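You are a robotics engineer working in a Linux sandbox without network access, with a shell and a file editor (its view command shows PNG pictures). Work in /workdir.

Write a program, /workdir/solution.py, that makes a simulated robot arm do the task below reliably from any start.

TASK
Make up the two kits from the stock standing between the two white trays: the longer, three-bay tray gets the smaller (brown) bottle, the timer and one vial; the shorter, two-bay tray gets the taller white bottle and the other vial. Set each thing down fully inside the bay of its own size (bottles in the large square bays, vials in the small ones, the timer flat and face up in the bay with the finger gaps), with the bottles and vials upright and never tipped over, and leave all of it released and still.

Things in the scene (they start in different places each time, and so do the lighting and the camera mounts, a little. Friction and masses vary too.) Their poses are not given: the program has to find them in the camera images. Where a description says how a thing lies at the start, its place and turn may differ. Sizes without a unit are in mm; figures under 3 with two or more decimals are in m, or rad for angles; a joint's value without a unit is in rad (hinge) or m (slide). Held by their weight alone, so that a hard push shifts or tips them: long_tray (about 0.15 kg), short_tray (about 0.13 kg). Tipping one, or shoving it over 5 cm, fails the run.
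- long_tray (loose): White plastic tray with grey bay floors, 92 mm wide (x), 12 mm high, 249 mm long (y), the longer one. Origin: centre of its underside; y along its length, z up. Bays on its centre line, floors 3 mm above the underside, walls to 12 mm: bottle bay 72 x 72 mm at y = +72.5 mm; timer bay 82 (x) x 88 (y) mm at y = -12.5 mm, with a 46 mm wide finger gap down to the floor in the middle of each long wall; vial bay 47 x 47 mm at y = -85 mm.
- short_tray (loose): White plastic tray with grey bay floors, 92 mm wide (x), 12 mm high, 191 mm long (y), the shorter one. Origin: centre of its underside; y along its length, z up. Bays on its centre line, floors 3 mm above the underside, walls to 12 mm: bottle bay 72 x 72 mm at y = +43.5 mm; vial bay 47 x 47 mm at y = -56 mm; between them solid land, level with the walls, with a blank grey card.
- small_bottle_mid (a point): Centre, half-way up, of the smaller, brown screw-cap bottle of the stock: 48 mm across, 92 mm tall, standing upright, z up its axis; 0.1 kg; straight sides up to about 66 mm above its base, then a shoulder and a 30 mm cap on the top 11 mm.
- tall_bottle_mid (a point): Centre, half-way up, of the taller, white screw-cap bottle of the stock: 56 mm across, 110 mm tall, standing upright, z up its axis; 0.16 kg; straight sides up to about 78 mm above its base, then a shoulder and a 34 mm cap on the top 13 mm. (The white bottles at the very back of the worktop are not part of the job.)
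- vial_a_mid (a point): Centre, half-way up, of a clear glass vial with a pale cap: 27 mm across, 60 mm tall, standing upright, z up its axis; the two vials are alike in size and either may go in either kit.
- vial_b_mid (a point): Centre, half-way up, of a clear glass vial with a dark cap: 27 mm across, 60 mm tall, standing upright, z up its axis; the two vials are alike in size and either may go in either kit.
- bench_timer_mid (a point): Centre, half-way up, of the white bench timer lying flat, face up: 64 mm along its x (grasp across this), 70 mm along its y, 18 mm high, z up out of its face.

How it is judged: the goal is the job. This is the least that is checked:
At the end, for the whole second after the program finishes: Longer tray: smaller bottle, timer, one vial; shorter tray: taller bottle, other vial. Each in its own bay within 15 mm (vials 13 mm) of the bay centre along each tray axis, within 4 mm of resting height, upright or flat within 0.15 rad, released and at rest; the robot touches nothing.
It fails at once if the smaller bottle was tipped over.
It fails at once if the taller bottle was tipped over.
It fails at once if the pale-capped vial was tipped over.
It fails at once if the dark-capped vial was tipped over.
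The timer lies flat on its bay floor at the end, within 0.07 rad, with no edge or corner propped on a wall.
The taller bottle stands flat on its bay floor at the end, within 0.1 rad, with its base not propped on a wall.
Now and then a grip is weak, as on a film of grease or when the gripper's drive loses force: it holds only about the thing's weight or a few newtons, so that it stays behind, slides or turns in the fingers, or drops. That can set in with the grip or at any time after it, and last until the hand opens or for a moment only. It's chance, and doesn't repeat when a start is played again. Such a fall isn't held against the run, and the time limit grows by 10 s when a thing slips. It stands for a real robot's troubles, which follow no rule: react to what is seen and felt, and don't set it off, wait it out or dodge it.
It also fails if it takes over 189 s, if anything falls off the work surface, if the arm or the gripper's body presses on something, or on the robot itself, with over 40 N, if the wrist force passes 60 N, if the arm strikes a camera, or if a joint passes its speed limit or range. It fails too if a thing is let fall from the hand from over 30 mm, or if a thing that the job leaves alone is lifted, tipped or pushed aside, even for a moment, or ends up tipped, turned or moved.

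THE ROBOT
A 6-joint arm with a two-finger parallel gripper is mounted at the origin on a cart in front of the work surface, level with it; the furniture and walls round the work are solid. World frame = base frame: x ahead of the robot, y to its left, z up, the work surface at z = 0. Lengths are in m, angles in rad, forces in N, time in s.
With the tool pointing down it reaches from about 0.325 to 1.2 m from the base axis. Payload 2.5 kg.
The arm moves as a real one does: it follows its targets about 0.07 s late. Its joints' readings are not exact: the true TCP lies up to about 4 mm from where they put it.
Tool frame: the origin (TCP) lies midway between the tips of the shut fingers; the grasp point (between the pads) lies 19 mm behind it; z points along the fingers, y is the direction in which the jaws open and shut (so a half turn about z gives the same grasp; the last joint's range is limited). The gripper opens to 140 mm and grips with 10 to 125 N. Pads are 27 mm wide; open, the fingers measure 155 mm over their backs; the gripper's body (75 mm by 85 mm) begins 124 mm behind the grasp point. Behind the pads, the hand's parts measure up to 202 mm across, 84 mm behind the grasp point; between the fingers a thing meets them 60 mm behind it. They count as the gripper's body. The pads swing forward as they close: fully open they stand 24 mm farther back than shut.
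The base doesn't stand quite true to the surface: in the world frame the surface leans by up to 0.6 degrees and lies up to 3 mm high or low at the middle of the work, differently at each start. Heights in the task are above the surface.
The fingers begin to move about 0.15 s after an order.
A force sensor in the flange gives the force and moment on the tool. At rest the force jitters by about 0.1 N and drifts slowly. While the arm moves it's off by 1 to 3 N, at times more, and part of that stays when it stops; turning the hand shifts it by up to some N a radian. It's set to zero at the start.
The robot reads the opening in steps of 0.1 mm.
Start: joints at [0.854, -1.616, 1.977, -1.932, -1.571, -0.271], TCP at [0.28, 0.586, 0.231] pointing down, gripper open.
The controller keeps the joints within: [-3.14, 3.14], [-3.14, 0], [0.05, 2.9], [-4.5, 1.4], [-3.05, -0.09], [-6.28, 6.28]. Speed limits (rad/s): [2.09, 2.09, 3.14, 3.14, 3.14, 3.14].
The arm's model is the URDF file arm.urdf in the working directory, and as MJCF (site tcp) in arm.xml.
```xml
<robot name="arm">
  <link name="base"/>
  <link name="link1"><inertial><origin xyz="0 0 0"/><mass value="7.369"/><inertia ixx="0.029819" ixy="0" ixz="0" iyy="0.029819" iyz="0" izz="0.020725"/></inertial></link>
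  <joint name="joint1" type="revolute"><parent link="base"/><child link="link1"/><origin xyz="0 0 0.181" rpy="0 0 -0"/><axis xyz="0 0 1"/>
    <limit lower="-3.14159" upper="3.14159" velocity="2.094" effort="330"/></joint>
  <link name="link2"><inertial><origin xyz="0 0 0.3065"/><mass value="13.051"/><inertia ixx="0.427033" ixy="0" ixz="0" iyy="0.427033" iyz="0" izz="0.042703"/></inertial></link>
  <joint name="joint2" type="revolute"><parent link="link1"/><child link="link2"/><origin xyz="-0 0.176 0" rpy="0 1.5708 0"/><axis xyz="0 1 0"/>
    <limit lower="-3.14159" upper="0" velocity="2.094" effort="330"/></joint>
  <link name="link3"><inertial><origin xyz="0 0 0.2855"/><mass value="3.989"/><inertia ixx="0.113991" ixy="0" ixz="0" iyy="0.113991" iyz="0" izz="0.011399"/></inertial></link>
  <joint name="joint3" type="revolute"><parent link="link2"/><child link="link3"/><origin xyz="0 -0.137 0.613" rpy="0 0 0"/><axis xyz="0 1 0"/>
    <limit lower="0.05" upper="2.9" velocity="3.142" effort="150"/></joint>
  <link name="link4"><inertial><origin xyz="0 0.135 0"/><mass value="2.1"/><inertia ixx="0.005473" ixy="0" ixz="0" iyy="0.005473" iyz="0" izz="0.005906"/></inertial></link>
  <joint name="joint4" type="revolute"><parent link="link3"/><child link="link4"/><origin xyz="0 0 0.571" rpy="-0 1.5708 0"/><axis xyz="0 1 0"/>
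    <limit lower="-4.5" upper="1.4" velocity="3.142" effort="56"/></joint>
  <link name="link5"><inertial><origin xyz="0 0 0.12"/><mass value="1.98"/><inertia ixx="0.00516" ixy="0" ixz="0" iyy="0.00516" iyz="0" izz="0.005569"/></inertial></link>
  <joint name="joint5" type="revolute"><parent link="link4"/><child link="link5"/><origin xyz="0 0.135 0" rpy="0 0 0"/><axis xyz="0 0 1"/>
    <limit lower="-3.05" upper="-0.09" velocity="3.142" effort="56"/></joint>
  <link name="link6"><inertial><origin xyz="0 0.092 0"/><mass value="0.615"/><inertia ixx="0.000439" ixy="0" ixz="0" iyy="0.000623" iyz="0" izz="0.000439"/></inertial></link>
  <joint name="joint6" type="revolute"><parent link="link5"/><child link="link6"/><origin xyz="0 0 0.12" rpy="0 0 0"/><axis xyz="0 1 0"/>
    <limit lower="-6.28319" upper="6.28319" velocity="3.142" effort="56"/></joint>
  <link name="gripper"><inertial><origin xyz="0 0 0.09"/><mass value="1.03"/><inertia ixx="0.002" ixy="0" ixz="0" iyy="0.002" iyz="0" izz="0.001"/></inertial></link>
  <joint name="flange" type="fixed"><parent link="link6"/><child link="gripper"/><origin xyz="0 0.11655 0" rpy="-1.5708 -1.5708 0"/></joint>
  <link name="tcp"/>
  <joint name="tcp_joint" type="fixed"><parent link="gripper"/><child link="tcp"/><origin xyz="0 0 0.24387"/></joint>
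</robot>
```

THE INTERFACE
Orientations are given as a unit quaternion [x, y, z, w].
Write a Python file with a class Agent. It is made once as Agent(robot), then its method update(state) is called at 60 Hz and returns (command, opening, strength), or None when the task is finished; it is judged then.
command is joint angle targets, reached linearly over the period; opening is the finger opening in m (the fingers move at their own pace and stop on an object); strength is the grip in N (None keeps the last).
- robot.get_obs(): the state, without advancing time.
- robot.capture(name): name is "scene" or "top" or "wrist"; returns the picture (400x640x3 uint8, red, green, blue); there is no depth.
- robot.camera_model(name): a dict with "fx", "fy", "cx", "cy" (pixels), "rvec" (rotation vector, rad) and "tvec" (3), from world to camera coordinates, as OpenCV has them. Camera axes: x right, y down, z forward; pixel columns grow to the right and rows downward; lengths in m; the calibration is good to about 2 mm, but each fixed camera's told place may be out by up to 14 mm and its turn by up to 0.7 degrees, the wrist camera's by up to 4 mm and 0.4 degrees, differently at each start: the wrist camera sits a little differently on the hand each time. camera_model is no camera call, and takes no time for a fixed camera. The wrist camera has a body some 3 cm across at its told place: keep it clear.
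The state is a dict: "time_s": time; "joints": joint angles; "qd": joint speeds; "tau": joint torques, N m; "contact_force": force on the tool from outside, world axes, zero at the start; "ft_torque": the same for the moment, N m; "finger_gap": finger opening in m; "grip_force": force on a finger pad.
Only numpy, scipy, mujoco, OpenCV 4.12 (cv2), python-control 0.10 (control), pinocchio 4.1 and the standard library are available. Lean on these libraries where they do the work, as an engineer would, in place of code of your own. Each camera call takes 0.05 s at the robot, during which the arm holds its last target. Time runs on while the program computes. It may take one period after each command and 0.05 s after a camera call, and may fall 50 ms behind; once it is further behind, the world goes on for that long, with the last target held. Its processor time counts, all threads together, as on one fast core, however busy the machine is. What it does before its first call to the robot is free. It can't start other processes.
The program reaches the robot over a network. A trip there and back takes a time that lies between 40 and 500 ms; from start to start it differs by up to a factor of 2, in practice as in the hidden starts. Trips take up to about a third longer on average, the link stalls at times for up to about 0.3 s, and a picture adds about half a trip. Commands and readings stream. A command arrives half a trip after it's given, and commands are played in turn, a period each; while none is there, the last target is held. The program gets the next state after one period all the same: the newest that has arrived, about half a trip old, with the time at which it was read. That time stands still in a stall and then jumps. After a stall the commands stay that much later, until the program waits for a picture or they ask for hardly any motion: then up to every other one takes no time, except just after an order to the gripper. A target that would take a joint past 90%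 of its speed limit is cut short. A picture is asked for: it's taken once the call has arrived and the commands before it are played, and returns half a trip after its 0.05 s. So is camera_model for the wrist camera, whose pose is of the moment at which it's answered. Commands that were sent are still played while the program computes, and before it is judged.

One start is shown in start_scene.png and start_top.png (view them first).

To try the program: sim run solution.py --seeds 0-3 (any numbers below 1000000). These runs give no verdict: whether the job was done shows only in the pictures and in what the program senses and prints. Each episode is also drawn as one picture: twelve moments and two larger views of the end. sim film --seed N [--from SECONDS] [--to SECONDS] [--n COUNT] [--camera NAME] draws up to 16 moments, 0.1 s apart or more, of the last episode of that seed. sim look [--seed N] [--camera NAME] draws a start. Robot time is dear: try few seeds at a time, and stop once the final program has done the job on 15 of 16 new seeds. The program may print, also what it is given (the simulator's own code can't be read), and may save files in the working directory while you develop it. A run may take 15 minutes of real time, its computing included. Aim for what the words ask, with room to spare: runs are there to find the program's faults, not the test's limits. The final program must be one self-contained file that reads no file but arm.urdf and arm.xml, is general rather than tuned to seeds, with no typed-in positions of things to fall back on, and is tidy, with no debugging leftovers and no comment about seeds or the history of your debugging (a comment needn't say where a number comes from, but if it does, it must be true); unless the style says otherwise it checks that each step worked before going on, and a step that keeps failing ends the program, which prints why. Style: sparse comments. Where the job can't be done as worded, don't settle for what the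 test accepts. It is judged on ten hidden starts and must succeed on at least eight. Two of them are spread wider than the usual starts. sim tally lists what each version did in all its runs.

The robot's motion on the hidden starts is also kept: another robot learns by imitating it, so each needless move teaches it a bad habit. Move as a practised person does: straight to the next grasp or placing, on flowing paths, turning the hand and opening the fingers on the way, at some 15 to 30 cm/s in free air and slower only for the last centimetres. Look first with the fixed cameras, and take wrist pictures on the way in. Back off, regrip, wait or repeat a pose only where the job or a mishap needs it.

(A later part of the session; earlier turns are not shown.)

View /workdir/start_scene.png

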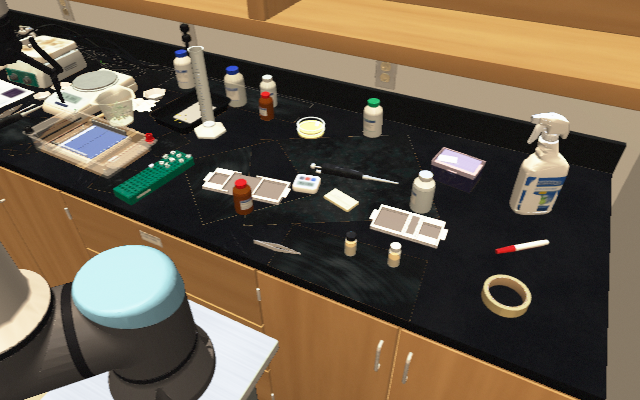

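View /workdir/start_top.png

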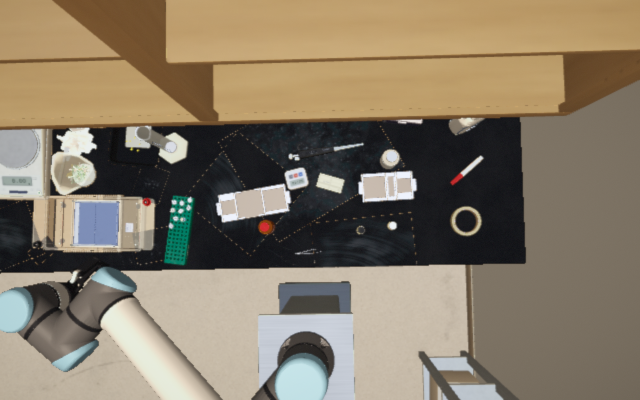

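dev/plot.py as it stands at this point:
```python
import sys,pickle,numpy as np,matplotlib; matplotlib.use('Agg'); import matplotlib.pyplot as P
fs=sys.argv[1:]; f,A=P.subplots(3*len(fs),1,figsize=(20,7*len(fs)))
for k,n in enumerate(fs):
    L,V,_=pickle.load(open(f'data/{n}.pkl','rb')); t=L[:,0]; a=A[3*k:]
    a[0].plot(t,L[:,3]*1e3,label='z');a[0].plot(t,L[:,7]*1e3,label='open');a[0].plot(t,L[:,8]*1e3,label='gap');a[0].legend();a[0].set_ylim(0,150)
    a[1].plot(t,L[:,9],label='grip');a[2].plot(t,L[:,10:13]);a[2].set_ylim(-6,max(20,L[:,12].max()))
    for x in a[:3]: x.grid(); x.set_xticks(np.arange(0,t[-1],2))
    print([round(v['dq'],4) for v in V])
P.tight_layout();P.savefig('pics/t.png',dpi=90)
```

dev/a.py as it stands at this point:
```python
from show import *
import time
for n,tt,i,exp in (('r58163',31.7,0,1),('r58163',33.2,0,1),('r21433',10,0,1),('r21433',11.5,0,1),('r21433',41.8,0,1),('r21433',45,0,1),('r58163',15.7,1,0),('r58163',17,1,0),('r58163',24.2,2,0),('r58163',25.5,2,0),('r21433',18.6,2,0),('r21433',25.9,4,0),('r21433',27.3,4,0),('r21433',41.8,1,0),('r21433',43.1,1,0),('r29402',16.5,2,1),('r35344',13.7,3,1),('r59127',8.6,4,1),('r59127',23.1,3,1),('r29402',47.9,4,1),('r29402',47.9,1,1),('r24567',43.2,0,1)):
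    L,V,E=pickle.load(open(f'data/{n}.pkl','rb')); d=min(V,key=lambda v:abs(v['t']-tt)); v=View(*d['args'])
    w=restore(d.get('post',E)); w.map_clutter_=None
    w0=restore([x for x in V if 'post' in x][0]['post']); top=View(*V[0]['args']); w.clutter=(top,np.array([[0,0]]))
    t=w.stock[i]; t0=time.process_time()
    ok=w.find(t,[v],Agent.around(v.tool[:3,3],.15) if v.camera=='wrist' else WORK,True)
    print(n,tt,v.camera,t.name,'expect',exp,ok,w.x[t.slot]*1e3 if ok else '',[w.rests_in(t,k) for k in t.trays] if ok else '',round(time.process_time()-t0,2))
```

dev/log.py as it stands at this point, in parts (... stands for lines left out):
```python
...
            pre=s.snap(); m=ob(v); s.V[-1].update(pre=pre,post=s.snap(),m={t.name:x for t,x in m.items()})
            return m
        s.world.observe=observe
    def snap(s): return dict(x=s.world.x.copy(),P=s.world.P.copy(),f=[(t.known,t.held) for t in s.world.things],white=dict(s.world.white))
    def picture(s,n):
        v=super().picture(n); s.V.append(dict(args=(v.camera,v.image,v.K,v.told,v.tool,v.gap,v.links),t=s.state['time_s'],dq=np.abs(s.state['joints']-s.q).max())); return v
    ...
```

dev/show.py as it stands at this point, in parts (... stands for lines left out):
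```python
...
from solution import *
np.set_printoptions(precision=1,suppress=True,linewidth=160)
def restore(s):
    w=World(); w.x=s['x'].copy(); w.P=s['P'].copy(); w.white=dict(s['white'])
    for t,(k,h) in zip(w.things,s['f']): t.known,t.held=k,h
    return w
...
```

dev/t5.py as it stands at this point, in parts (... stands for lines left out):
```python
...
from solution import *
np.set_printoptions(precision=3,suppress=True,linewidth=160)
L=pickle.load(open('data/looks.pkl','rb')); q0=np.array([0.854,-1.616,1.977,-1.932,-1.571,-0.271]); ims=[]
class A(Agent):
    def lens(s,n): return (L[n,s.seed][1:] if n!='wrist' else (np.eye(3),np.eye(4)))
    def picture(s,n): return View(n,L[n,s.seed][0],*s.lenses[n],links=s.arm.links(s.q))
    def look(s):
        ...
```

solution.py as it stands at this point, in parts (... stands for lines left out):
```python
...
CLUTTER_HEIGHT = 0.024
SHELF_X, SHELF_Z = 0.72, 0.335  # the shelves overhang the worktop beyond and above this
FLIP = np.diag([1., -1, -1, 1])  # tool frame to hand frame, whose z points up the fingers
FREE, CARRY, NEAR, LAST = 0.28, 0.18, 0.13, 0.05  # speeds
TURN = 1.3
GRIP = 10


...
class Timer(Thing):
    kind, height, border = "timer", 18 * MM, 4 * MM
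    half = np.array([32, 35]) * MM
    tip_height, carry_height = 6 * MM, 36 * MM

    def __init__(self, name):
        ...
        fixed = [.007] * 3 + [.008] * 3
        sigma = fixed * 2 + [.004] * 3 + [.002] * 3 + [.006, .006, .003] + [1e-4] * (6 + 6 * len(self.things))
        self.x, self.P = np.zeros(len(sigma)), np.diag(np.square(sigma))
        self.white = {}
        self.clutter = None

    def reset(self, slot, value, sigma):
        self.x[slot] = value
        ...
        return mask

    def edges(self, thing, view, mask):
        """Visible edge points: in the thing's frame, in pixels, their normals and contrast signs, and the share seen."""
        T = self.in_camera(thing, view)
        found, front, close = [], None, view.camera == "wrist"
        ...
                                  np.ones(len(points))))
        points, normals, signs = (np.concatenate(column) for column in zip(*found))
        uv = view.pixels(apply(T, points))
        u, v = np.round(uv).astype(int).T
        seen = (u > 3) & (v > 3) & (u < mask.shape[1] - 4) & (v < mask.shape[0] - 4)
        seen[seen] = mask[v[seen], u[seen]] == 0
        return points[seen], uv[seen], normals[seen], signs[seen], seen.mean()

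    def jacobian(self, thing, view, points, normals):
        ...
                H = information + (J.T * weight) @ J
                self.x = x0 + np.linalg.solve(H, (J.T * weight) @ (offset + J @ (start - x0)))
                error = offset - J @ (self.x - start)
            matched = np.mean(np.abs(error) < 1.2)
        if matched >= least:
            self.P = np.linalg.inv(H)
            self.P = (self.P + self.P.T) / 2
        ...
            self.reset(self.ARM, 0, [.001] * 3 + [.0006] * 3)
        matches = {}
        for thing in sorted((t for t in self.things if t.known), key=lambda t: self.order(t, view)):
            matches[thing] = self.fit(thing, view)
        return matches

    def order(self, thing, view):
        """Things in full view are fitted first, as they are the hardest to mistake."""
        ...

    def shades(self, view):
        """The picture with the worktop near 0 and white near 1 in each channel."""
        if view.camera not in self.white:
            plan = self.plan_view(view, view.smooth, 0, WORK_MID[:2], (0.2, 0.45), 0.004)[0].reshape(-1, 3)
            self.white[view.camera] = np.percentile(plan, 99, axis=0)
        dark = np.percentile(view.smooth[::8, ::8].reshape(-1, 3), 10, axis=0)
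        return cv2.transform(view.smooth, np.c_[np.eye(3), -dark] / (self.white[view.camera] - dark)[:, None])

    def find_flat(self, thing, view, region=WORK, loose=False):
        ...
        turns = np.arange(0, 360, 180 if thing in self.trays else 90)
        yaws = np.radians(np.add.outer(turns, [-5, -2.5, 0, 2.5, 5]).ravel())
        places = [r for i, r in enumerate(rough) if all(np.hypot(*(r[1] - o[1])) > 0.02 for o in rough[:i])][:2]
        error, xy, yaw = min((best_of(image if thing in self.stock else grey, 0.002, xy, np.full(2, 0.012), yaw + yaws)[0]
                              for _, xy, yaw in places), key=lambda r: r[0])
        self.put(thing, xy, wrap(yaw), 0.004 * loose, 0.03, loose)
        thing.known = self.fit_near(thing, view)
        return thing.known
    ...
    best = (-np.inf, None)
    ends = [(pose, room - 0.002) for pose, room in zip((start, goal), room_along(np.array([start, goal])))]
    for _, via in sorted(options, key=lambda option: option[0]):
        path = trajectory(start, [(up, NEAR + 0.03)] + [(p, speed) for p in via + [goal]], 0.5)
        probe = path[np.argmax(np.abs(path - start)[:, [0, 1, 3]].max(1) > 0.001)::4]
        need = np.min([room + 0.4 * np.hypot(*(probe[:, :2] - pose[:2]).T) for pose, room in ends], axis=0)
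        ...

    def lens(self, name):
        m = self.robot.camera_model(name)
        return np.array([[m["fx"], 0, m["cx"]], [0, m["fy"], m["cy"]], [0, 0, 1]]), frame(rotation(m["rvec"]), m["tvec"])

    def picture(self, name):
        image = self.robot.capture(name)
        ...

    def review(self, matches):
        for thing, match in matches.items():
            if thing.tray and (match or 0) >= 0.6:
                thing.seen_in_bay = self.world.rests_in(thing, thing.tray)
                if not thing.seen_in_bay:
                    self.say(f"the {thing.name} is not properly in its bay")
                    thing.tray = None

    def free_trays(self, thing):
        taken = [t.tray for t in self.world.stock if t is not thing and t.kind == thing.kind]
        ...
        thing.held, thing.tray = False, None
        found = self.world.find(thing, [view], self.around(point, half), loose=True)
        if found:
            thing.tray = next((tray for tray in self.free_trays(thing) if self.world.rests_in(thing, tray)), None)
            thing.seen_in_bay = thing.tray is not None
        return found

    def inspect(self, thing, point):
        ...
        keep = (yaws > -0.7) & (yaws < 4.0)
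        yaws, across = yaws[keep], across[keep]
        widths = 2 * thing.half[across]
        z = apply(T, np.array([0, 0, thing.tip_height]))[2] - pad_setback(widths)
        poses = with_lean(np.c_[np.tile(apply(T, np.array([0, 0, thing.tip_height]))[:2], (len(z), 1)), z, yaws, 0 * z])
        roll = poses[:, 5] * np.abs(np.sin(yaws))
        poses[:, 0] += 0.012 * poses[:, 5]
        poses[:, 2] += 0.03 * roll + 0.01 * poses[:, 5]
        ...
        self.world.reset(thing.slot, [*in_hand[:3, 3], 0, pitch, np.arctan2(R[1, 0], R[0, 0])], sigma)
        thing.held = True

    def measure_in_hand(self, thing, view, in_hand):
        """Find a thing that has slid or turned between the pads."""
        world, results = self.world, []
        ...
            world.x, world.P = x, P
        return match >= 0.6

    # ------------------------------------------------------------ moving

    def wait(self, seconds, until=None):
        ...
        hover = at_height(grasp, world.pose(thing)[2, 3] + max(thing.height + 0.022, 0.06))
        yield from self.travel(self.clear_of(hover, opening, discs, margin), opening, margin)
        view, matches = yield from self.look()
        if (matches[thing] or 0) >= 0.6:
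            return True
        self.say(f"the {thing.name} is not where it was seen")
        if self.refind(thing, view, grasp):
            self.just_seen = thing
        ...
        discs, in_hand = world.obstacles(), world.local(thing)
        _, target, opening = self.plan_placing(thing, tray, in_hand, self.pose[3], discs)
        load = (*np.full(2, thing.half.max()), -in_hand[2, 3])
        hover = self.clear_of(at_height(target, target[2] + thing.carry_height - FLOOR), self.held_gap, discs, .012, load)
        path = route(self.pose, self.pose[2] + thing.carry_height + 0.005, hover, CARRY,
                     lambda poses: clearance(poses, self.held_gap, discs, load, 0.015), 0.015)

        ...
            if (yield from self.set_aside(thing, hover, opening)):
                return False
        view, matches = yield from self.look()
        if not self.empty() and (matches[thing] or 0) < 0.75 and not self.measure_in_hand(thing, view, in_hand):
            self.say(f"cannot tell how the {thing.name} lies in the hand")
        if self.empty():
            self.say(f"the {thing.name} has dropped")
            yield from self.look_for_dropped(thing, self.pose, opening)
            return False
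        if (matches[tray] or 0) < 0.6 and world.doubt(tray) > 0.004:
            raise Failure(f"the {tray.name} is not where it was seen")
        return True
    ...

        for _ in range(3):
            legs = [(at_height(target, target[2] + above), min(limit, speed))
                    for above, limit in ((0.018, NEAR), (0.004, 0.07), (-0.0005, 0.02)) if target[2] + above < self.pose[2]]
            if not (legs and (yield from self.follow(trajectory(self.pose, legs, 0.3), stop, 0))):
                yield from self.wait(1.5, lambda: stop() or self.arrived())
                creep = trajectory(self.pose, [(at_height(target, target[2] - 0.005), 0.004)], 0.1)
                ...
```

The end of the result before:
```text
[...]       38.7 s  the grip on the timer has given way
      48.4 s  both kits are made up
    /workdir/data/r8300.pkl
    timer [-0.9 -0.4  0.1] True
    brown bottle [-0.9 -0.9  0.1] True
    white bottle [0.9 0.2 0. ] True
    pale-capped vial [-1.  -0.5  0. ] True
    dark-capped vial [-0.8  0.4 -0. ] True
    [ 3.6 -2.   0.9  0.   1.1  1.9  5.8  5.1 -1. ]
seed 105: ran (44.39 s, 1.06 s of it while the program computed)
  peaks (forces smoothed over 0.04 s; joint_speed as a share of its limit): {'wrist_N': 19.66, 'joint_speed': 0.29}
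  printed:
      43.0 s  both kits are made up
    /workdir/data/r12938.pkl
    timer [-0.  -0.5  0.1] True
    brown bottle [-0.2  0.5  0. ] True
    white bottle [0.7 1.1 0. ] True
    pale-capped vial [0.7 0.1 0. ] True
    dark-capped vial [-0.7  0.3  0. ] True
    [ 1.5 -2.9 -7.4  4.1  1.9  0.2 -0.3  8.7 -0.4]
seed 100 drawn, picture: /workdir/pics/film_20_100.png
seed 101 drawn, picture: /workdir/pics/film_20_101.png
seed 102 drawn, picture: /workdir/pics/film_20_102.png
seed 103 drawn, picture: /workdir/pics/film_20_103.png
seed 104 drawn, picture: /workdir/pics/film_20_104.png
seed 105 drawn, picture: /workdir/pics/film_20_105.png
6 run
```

```bash
cd /workdir; wc solution.py; grep -c "def " solution.py; grep "def " solution.py | sort | uniq -d; python dev/plot.py r47551 r72879 r8300 >/dev/null; cp pics/t.png pics/t2.png; python - <<'E'
import pickle,numpy as np
np.set_printoptions(precision=1,suppress=True,linewidth=160)
L,V,_=pickle.load(open('data/r72879.pkl','rb'))
for v in V:
    if 'post' in v: print(round(v['t'],1),v['args'][0],v['pre']['f'][5],v['pre']['x'][57:60]*1e3,v['post']['x'][57:60]*1e3,v['m'].get('pale-capped vial'))
E
```

View /workdir/pics/t2.png

View /workdir/pics/film_20_102.png

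```text
 1256  7768 64561 solution.py
115
    def __init__(self):
    def __init__(self, name):
    def usable(self, points, close):
0.7 scene (False, False) [0. 0. 0.] [0. 0. 0.] None
5.0 wrist (np.True_, False) [542.  174.9   0. ] [534.6 177.3   0. ] None
10.2 wrist (np.True_, False) [534.6 177.3   0. ] [534.3 177.1   0. ] None
15.1 wrist (np.True_, False) [534.1 177.    0. ] [534.5 176.5   0. ] None
19.0 wrist (np.True_, False) [534.5 176.5   0. ] [534.6 175.7   0. ] None
23.5 wrist (np.True_, False) [534.6 175.7   0. ] [534.  172.7   0. ] 0.9753086419753086
26.8 wrist (np.True_, False) [534.  172.7   0. ] [533.9 172.3  -0. ] 0.9135802469135802
31.6 wrist (np.True_, False) [533.9 172.3  -0. ] [534.  172.1  -0. ] None
35.7 wrist (np.True_, False) [534.  172.1  -0. ] [534.1 172.1  -0. ] None
41.2 wrist (np.True_, False) [534.1 172.1  -0. ] [534.1 171.7   0. ] 0.9487179487179487
44.2 wrist (np.True_, False) [534.1 171.7   0. ] [534.  171.4   0. ] 0.925
47.5 wrist (np.True_, True) [  0.2   0.  -29.7] [  0.2   0.  -29.7] 0.5434782608695652
50.3 wrist (True, False) [438.6 262.2   3. ] [441.9 269.3   3. ] 0.6052631578947368
50.6 scene (True, False) [441.9 269.3   3. ] [441.9 269.4   3. ] 1.0
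```

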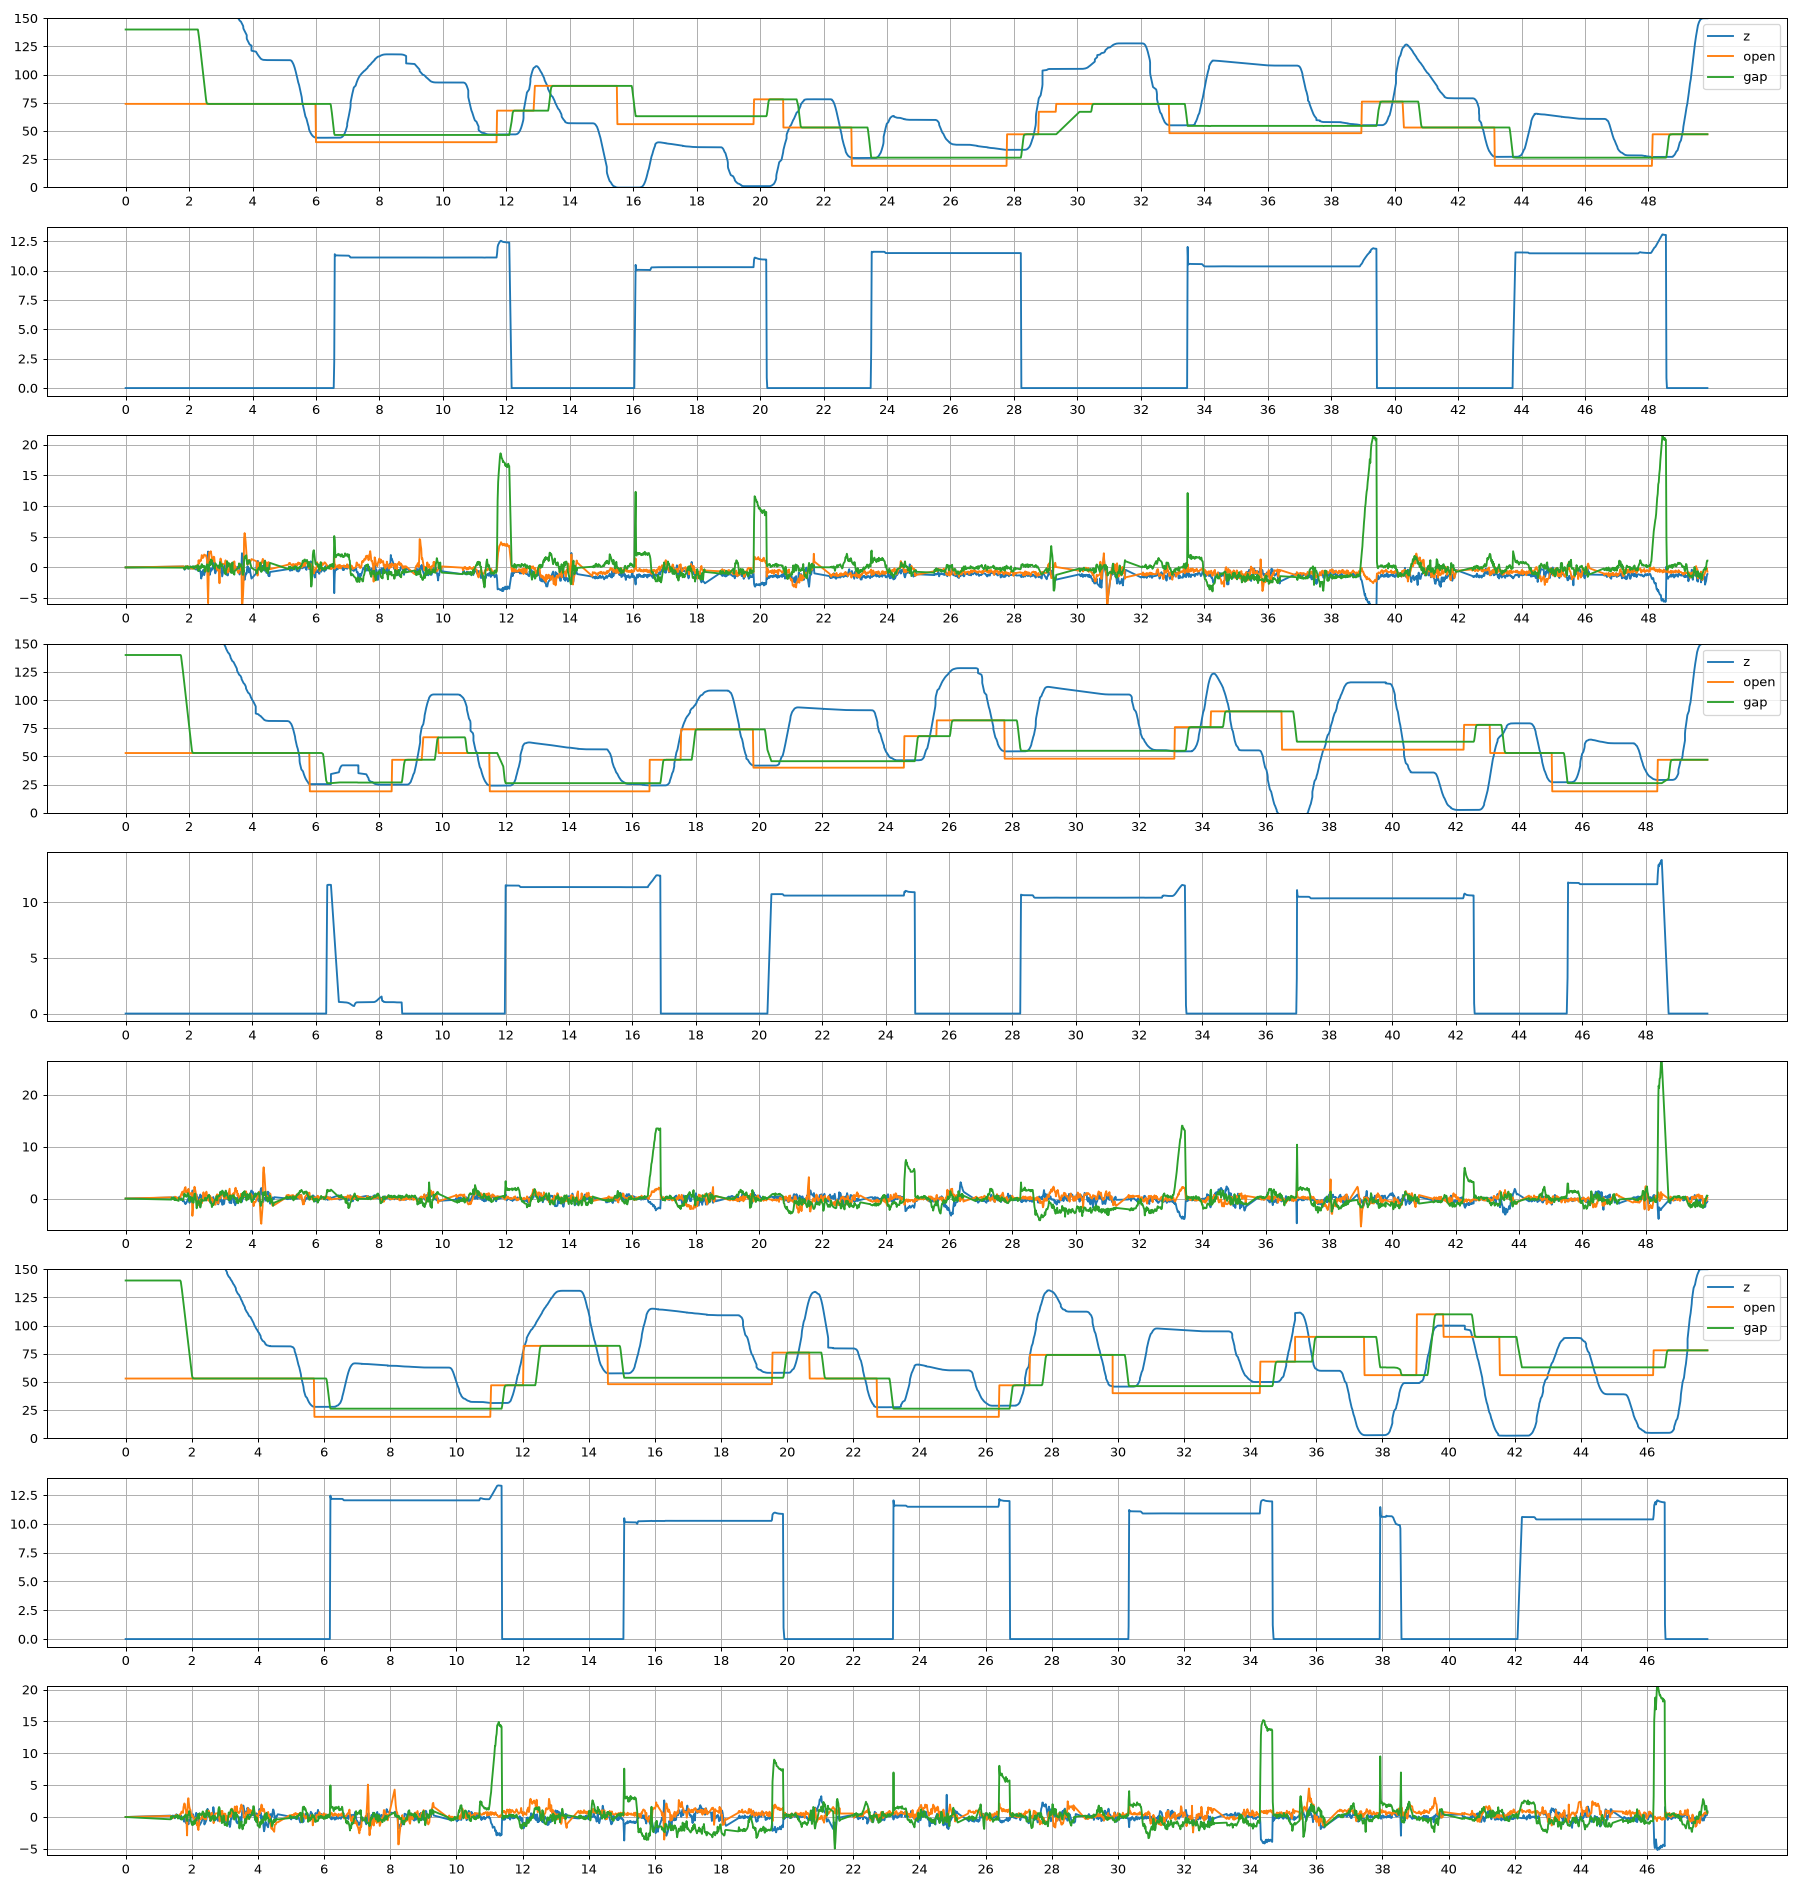

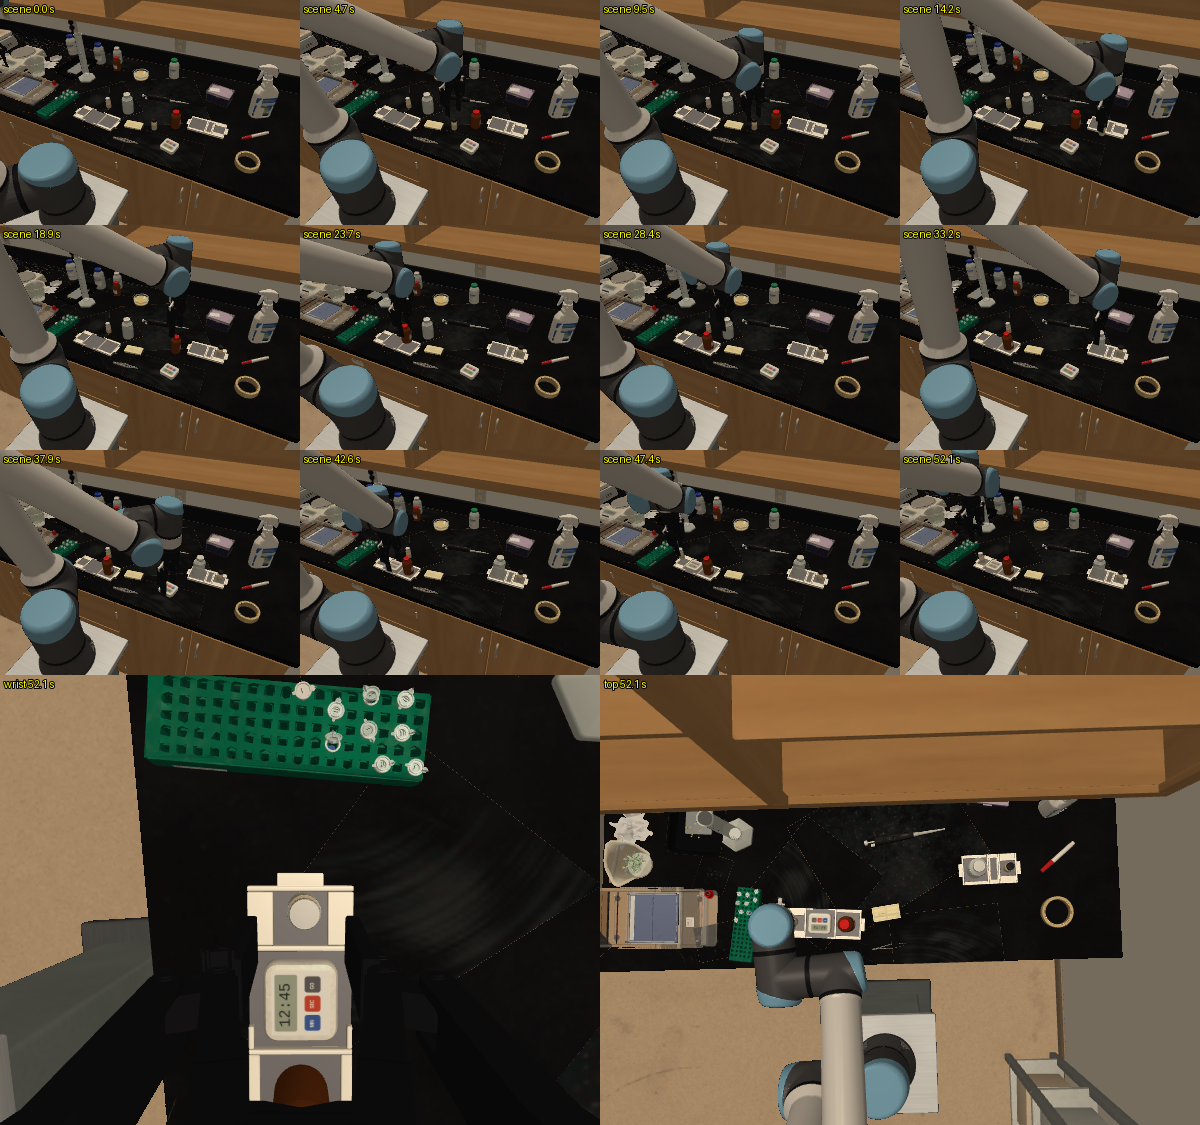

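```bash
cd /workdir; cat > dev/a.py <<'E'
from show import *
ims=[]
for n,tt in (('r72879',47.5),('r47551',25.5)):
    L,V,_=pickle.load(open(f'data/{n}.pkl','rb')); d=min([v for v in V if 'post' in v],key=lambda v:abs(v['t']-tt)); v=View(*d['args'])
    a=Agent(None); a.world=w=restore(d['post']); t=w.stock[3]; print(d['m'],w.x[t.slot]*1e3)
    ims.append(draw(w,v,6)[1050:1850,1650:2200]); 
    print(a.measure_in_hand(t,v,w.local(t)),w.x[t.slot]*1e3, w.fit(t,v,search=False)); ims.append(draw(w,v,6)[1050:1850,1650:2200])
cv2.imwrite('pics/t.png',np.hstack(ims))
E
python dev/a.py
```

View /workdir/pics/t.png

```text
{'timer': np.float64(1.0), 'long tray': np.float64(0.967741935483871), 'brown bottle': None, 'short tray': None, 'white bottle': None, 'dark-capped vial': None, 'pale-capped vial': np.float64(0.5434782608695652)} [  0.2   0.  -29.7   0.   -6.1   0. ]
True [ -7.9   0.  -27.8  -1.  157.3   0.2] 0.673469387755102
{'timer': np.float64(1.0), 'long tray': np.float64(0.9032258064516129), 'white bottle': None, 'brown bottle': None, 'short tray': None, 'dark-capped vial': None, 'pale-capped vial': np.float64(0.7021276595744681)} [ -0.1   0.  -29.8  -0.7   2.1   0.1]
True [ -2.4  -0.  -39.7  -0.8 -14.2   0.1] 0.72
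```

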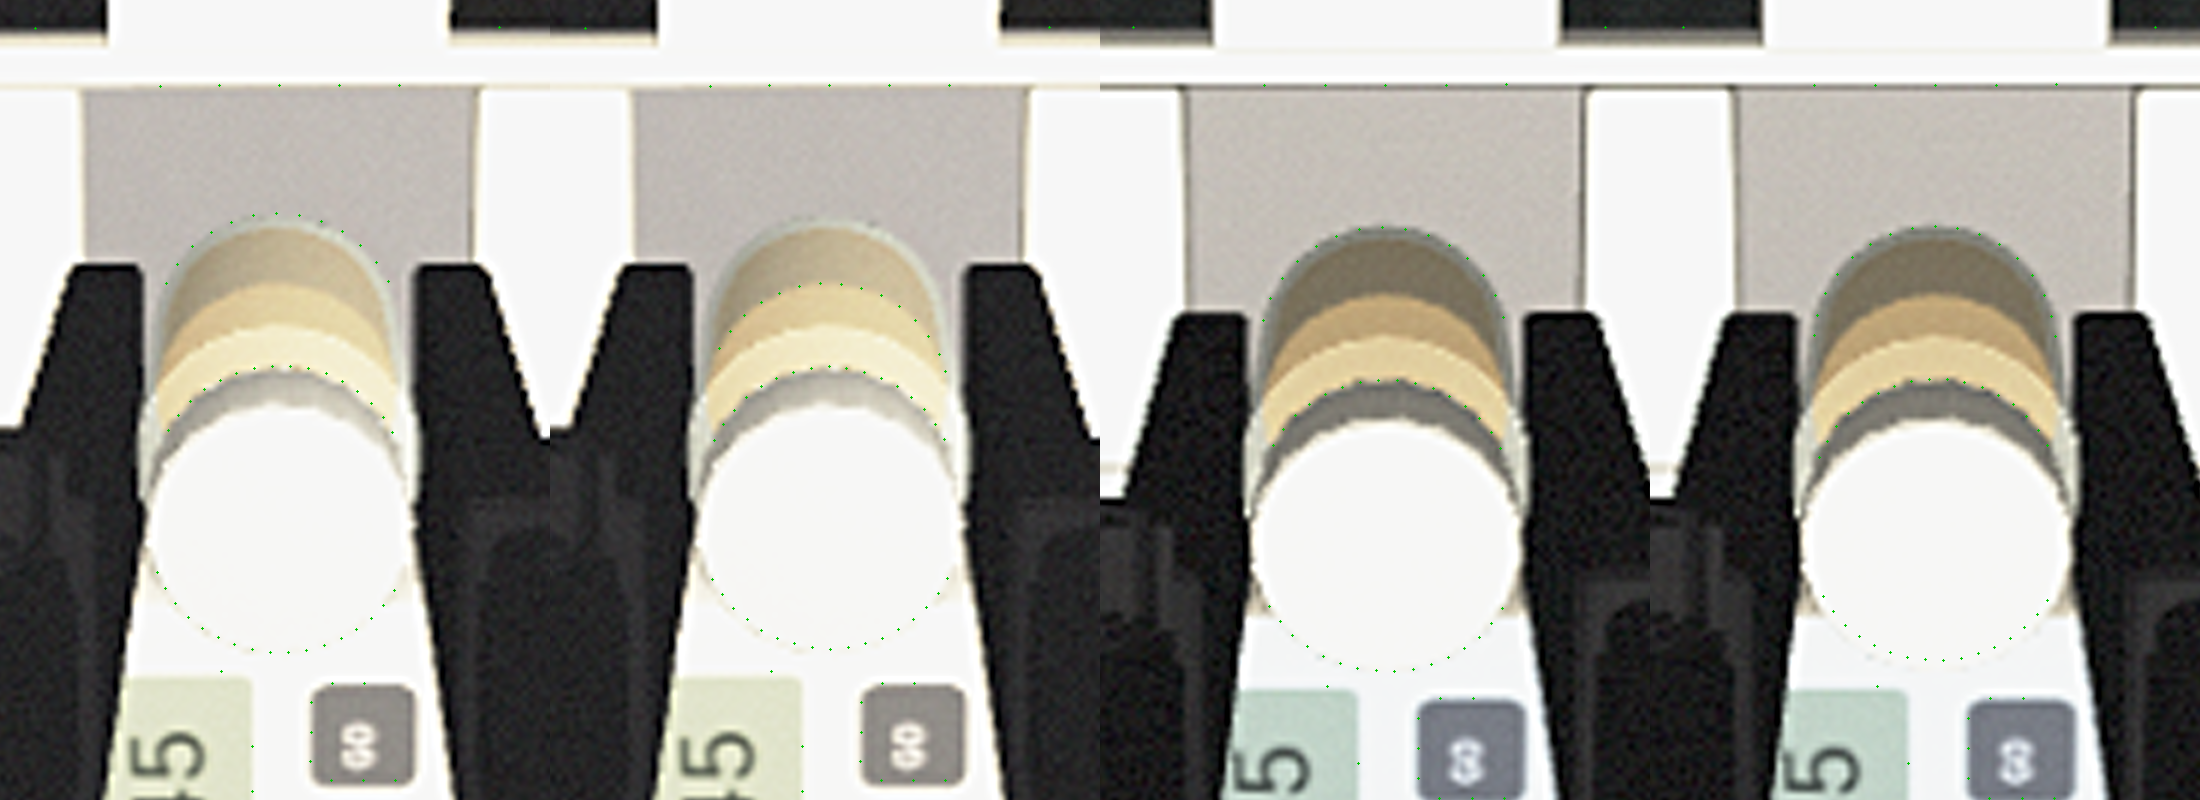

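```bash
cd /workdir; python - <<'E'
s=open('solution.py').read()
def rep(a,b):
    global s
    assert s.count(a)==1,(s.count(a),a); s=s.replace(a,b)
rep("            matched = np.mean(np.abs(error) < 1.2)\n",
"""            u, v = np.round(uv).astype(int).T
            white_on_white = (offset == 99) & (view.smooth[v, u].min(1) > 140)
            matched = np.sum(np.abs(error) < 1.2) / (len(points) - 0.7 * white_on_white.sum())
""")
rep('''            matches[thing] = self.fit(thing, view)
        return matches
''','''            match = self.fit(thing, view)
            if thing in self.trays and view.camera == "wrist" and match is not None and match < 0.6:
                match = self.fit_shifted(thing, view)
            matches[thing] = match
        return matches

    def fit_shifted(self, tray, view):
        before = self.P
        self.P = before.copy()
        self.P[tray.slot, tray.slot] += np.diag(np.square([.012, .012, 0, 0, 0, .08]))
        match = self.fit(tray, view, least=0.8)
        if match < 0.8:
            self.P, match = before, 0.0
        return match
''')
rep("        self.white = {}\n        self.clutter = None\n","        self.white = self.clutter = None\n")
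rep('''        if view.camera not in self.white:
''','''        if self.white is None:
''')
rep("self.white[view.camera] = np","self.white = np"); rep("(self.white[view.camera] - dark)","(self.white - dark)")
a=s.index("    def measure_in_hand("); b=s.index("    # ------------------------------------------------------------ moving")
s=s[:a]+'''    def measure_in_hand(self, thing, view, in_hand, unmoved):
        """Try whether a thing has slid or turned between the pads; that must match clearly better than unmoved."""
        world, results = self.world, []
        x, P = world.x.copy(), world.P.copy()
        slides = np.arange(0, thing.height - thing.tip_height, 0.008)
        pitches = (0, .25, -.25, .5, -.5) if isinstance(thing, Timer) else (0, .2, -.2)
        for pitch, slide in itertools.product(pitches, slides):
            turn = rotation([0, pitch, 0])
            self.hold(thing, frame(turn, turn @ (0, 0, -slide)) @ in_hand, slid=True)
            results.append(((world.fit(thing, view) or 0) - 0.3 * abs(pitch), world.x, world.P))
            world.x, world.P = x.copy(), P.copy()
            if results[-1][0] > 0.92:
                break
        match, x, P = max(results, key=lambda result: result[0])
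        if match >= (0.6 if self.slipped() else max(unmoved + 0.18, 0.72)):
            world.x, world.P = x, P
            self.say(f"the {thing.name} has moved in the hand")

'''+s[b:]
rep('''        if not self.empty() and (matches[thing] or 0) < 0.75 and not self.measure_in_hand(thing, view, in_hand):
            self.say(f"cannot tell how the {thing.name} lies in the hand")
''','')
rep('''        if (matches[tray] or 0) < 0.6 and''','''        if self.slipped() or (matches[thing] or 0) < 0.8:
            self.measure_in_hand(thing, view, in_hand, matches[thing] or 0)
        if (matches[tray] or 0) < 0.6 and''')
rep('''            if thing.tray and (match or 0) >= 0.6:
                thing.seen_in_bay = self.world.rests_in(thing, thing.tray)
                if not thing.seen_in_bay:
                    self.say(f"the {thing.name} is not properly in its bay")
                    thing.tray = None
''','''            if thing.tries and not thing.held and (match or 0) >= 0.6:
                self.note_bay(thing)

    def note_bay(self, thing):
        tray = next((tray for tray in self.free_trays(thing) if self.world.rests_in(thing, tray)), None)
        if thing.tray and not tray:
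            self.say(f"the {thing.name} is not properly in its bay")
        elif tray and not thing.tray:
            self.say(f"the {thing.name} is seen to stand in the {tray.name}")
        thing.tray, thing.seen_in_bay = tray, tray is not None
''')
rep('''            thing.tray = next((tray for tray in self.free_trays(thing) if self.world.rests_in(thing, tray)), None)
            thing.seen_in_bay = thing.tray is not None
''','''            self.note_bay(thing)
''')
rep('''        if (matches[thing] or 0) >= 0.6:
            return True
''','''        if (matches[thing] or 0) >= 0.6:
            return thing.tray is None
''')
rep("6 * MM, 36 * MM","7 * MM, 36 * MM")
rep("0.28, 0.18, 0.13, 0.05  # speeds\nTURN = 1.3\nGRIP = 10","0.28, 0.18, 0.15, 0.05  # speeds, m/s\nTURN = 1.3  # rad/s\nGRIP = 10  # N; light, so that a thing slides in the pads before the wrist is overloaded")
rep("(up, NEAR + 0.03)","(up, NEAR)")
rep("(0.018, NEAR), (0.004, 0.07), (-0.0005, 0.02)) if target[2] + above < self.pose[2]]","(0.018, NEAR), (0.004, 0.07), (-0.0005, 0.02))\n                    if target[2] + above < self.pose[2]]")
rep("Visible edge points: in the thing's frame, in pixels, their normals and contrast signs, and the share seen.","Visible edge points (own frame and pixels), their normals and contrast signs, and the share in view.")
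rep('''        error, xy, yaw = min((best_of(image if thing in self.stock else grey, 0.002, xy, np.full(2, 0.012), yaw + yaws)[0]
                              for _, xy, yaw in places), key=lambda r: r[0])
''','''        picture = image if thing in self.stock else grey
        _, xy, yaw = min((best_of(picture, 0.002, xy, np.full(2, 0.012), yaw + yaws)[0] for _, xy, yaw in places),
                         key=lambda r: r[0])
''')
rep('''        return np.array([[m["fx"], 0, m["cx"]], [0, m["fy"], m["cy"]], [0, 0, 1]]), frame(rotation(m["rvec"]), m["tvec"])
''','''        K = np.array([[m["fx"], 0, m["cx"]], [0, m["fy"], m["cy"]], [0, 0, 1]])
        return K, frame(rotation(m["rvec"]), m["tvec"])
''')
rep('''        hover = self.clear_of(at_height(target, target[2] + thing.carry_height - FLOOR), self.held_gap, discs, .012, load)
''','''        hover = at_height(target, target[2] + thing.carry_height - FLOOR)
        hover = self.clear_of(hover, self.held_gap, discs, 0.012, load)
''')
rep('''        z = apply(T, np.array([0, 0, thing.tip_height]))[2] - pad_setback(widths)
        poses = with_lean(np.c_[np.tile(apply(T, np.array([0, 0, thing.tip_height]))[:2], (len(z), 1)), z, yaws, 0 * z])
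''','''        x, y, z = apply(T, np.array([0, 0, thing.tip_height]))
        poses = with_lean([[x, y, z - pad_setback(width), yaw, 0] for width, yaw in zip(widths, yaws)])
''')
rep('''    def __init__(self, name):
        self.name = name
        self.slot = None
''','''    def __init__(self, name):
        self.name = name
        self.slot, self.trays = None, []
''')
open('solution.py','w').write(s)
E
awk 'length>120{print FNR": "$0}' solution.py
sed -i 's/white=dict(s.world.white)/white=s.world.white/' dev/log.py; sed -i "s/w.white=dict(s\['white'\])/w.white=s['white']['top'] if isinstance(s['white'],dict) else s['white']/" dev/show.py
cat > dev/a.py <<'E'
from show import *
import glob,time
# every logged in-hand picture: unmoved must stay; a faked 12 mm slide of the estimate must be found
bad=n=found=0; M=[]
for f in sorted(glob.glob('data/r*.pkl')):
    L,V,_=pickle.load(open(f,'rb'))
    for d in V:
        if 'post' not in d or not any(h for k,h in d['pre']['f']): continue
        v=View(*d['args'])
        for dz in (0,.012):
            a=Agent(None); a.world=w=restore(d['pre']); t=[t for t in w.stock if t.held][0]
            if dz and t.kind=='timer': dz=.007
            z0=w.x[t.slot][2]; w.x[t.slot.start+2]+=dz; ih=w.local(t); a.slipped=lambda:False; a.say=lambda s:None
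            m=w.observe(v)[t] or 0
            if m<.8: a.measure_in_hand(t,v,ih,m)
            e=w.x[t.slot][2]-z0
            if dz==0:
                n+=1; M.append(m)
                if abs(e)>.002 or m<.75: print(f,round(d['t'],1),t.name,round(m,2),w.x[t.slot]*1e3)
            else: found+=abs(e)<.004; bad+= abs(w.x[t.slot][0]-d['post']['x'][t.slot][0])>.004
print(n,np.percentile(M,[5,50])*100,'slide found',found,'x off',bad)
for n,tt,i,exp in (('r58163',66.5,0,1),('r29402',16.5,2,1),('r35344',13.7,3,1),('r59127',8.6,4,1),('r59127',23.1,3,1),('r29402',47.9,4,1),('r72879',50.3,3,1),('r72879',10.2,4,1),('r47551',30,3,1),('r8300',40,0,1)):
    L,V,E=pickle.load(open(f'data/{n}.pkl','rb')); d=min([v for v in V if 'post' in v],key=lambda v:abs(v['t']-tt)); v=View(*d['args'])
    w=restore(d['post']); w.clutter=(View(*V[0]['args']),np.array([[0,0]])); t=w.stock[i]
    ok=w.find(t,[v],Agent.around(v.tool[:3,3],.15),True); print(n,t.name,ok,w.x[t.slot]*1e3,[w.rests_in(t,k) for k in t.trays])
E
export OMP_NUM_THREADS=1 OPENBLAS_NUM_THREADS=1; python dev/a.py
sed -i "s/    def lens(s,n): return (L\[n,s.seed\]\[1:\] if/    def lens(s,n): return ((L[n,s.seed][1],L[n,s.seed][2]@frame(np.eye(3),[-DX,0,0])) if/; s/^class A(Agent):/DX=float(sys.argv[3]) if len(sys.argv)>3 else 0\nclass A(Agent):/" dev/t5.py
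(python dev/t5.py 10 50 > /tmp/a 2>&1 & python dev/t5.py 50 90 > /tmp/b 2>&1 & python dev/t5.py 10 50 0.035 > /tmp/c 2>&1 & python dev/t5.py 50 90 -0.015 >/tmp/d 2>&1; wait); for f in a b c d; do echo $f $(grep -c " T[23]" /tmp/$f); grep -v " T[23]" /tmp/$f; done; grep -h " L" /tmp/c | cut -c1-190; cat /tmp/[abcd] | grep -o "qd[0-9.]*" | sort | tail -1
```

```text
data/r72879.pkl 47.5 pale-capped vial 0.72 [ -0.3  -0.1 -29.8  -0.7  -1.8   0.1]
70 [81.9 95.2] slide found 55 x off 1
r58163 timer True [514.4 -81.5  -0.    0.   -0.  116.2] [False]
r29402 white bottle True [ 473.9 -320.7   -0.    -0.    -0.    -0. ] [False]
r35344 pale-capped vial True [ 429.6 -349.     3.    -0.     0.    -0. ] [False, True]
r59127 dark-capped vial True [505.5  42.5  -0.   -0.    0.    0. ] [False, False]
r59127 pale-capped vial True [ 601.7 -160.7    3.    -0.    -0.     0. ] [True, False]
r29402 dark-capped vial True [495.3 233.5   3.    0.    0.    0. ] [True, False]
r72879 pale-capped vial True [441.8 270.6   3.    0.    0.    0. ] [True, False]
r72879 dark-capped vial True [ 486.2 -110.9   -0.     0.    -0.     0. ] [False, False]
r47551 pale-capped vial True [ 379.4 -229.2    3.    -0.    -0.    -0. ] [True, False]
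r8300 timer True [428.4  13.3  -0.    0.   -0.  111.1] [False]
a 40
b 40
c 40
d 40
11 T29 qd0.36 q3 2.42 z0.14 cpu0.76,0.08,0.29 bro y1.1 r30 s13 | pal y1.5 r13 s13 L0.00 | dar y1.5 r13 s13 | whi y1.5 r30 s13 | tim y2.1 r15 s13 L0.14
12 T30 qd0.27 q3 2.43 z0.14 cpu0.68,0.06,0.18 bro y1.1 r17 s13 | tim y1.5 r17 s13 | pal y1.1 r12 s13 | whi y1.5 r30 s13 L0.00 | dar y1.5 r30 s13
22 T30 qd0.48 q3 2.37 z0.14 cpu0.67,0.05,0.20 dar y1.1 r13 s13 | pal y1.5 r14 s13 L0.02 | tim y1.7 r10 s13 | whi y1.6 r30 s13 | bro y3.2 r30 s13 L0.23
25 T31 qd0.54 q3 2.41 z0.12 cpu0.74,0.07,0.19 dar y1.1 r13 s13 | pal y1.5 r30 s13 | bro y1.5 r27 s13 | whi y3.0 r30 s13 L0.06 | tim y3.1 r30 s13 L0.20 X
26 T32 qd0.28 q3 2.40 z0.12 cpu0.71,0.06,0.15 dar y1.1 r13 s13 | pal y1.5 r13 s13 | tim y1.4 r16 s13 | whi y1.6 r30 s13 | bro y1.6 r30 s13 L0.03
31 T31 qd0.30 q3 2.46 z0.12 cpu0.67,0.05,0.19 bro y1.1 r30 s13 | tim y1.5 r15 s13 | dar y1.6 r30 s13 | whi y1.6 r30 s13 | pal y1.6 r17 s13 L0.01
41 T34 qd0.50 q3 2.50 z0.12 cpu0.72,0.08,0.40 bro y1.1 r30 s13 | dar y1.5 r22 s13 | tim y1.2 r30 s13 | whi y3.1 r30 s13 L0.10 | pal y1.7 r30 s13
44 T33 qd0.47 q3 2.50 z0.16 cpu0.68,0.11,0.33 bro y1.1 r30 s13 | tim y1.4 r24 s13 | dar y1.7 r30 s13 | whi y3.1 r30 s13 L0.17 | pal y1.7 r15 s9
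46 T31 qd0.38 q3 2.50 z0.14 cpu0.68,0.06,0.17 bro y1.1 r30 s13 | pal y1.5 r22 s13 | tim y1.3 r30 s13 | dar y1.7 r30 s13 | whi y3.1 r30 s13 L0.04
47 T32 qd0.27 q3 2.52 z0.12 cpu0.68,0.11,0.20 pal y1.1 r15 s13 | dar y1.5 r13 s13 | bro y1.5 r30 s13 | whi y1.5 r30 s13 | tim y1.8 r30 s13 L0.09
48 T31 qd0.30 q3 2.52 z0.12 cpu0.67,0.08,0.21 whi y1.1 r30 s13 | dar y1.5 r12 s9 | pal y1.5 r15 s13 | bro y1.5 r30 s13 | tim y1.7 r30 s13 L0.06
49 T29 qd0.29 q3 2.51 z0.12 cpu0.65,0.06,0.15 tim y1.7 r9 s9 | dar y1.6 r30 s13 | whi y1.6 r30 s13 | bro y1.6 r30 s13 L0.02 | pal y1.6 r19 s13
qd0.54
```

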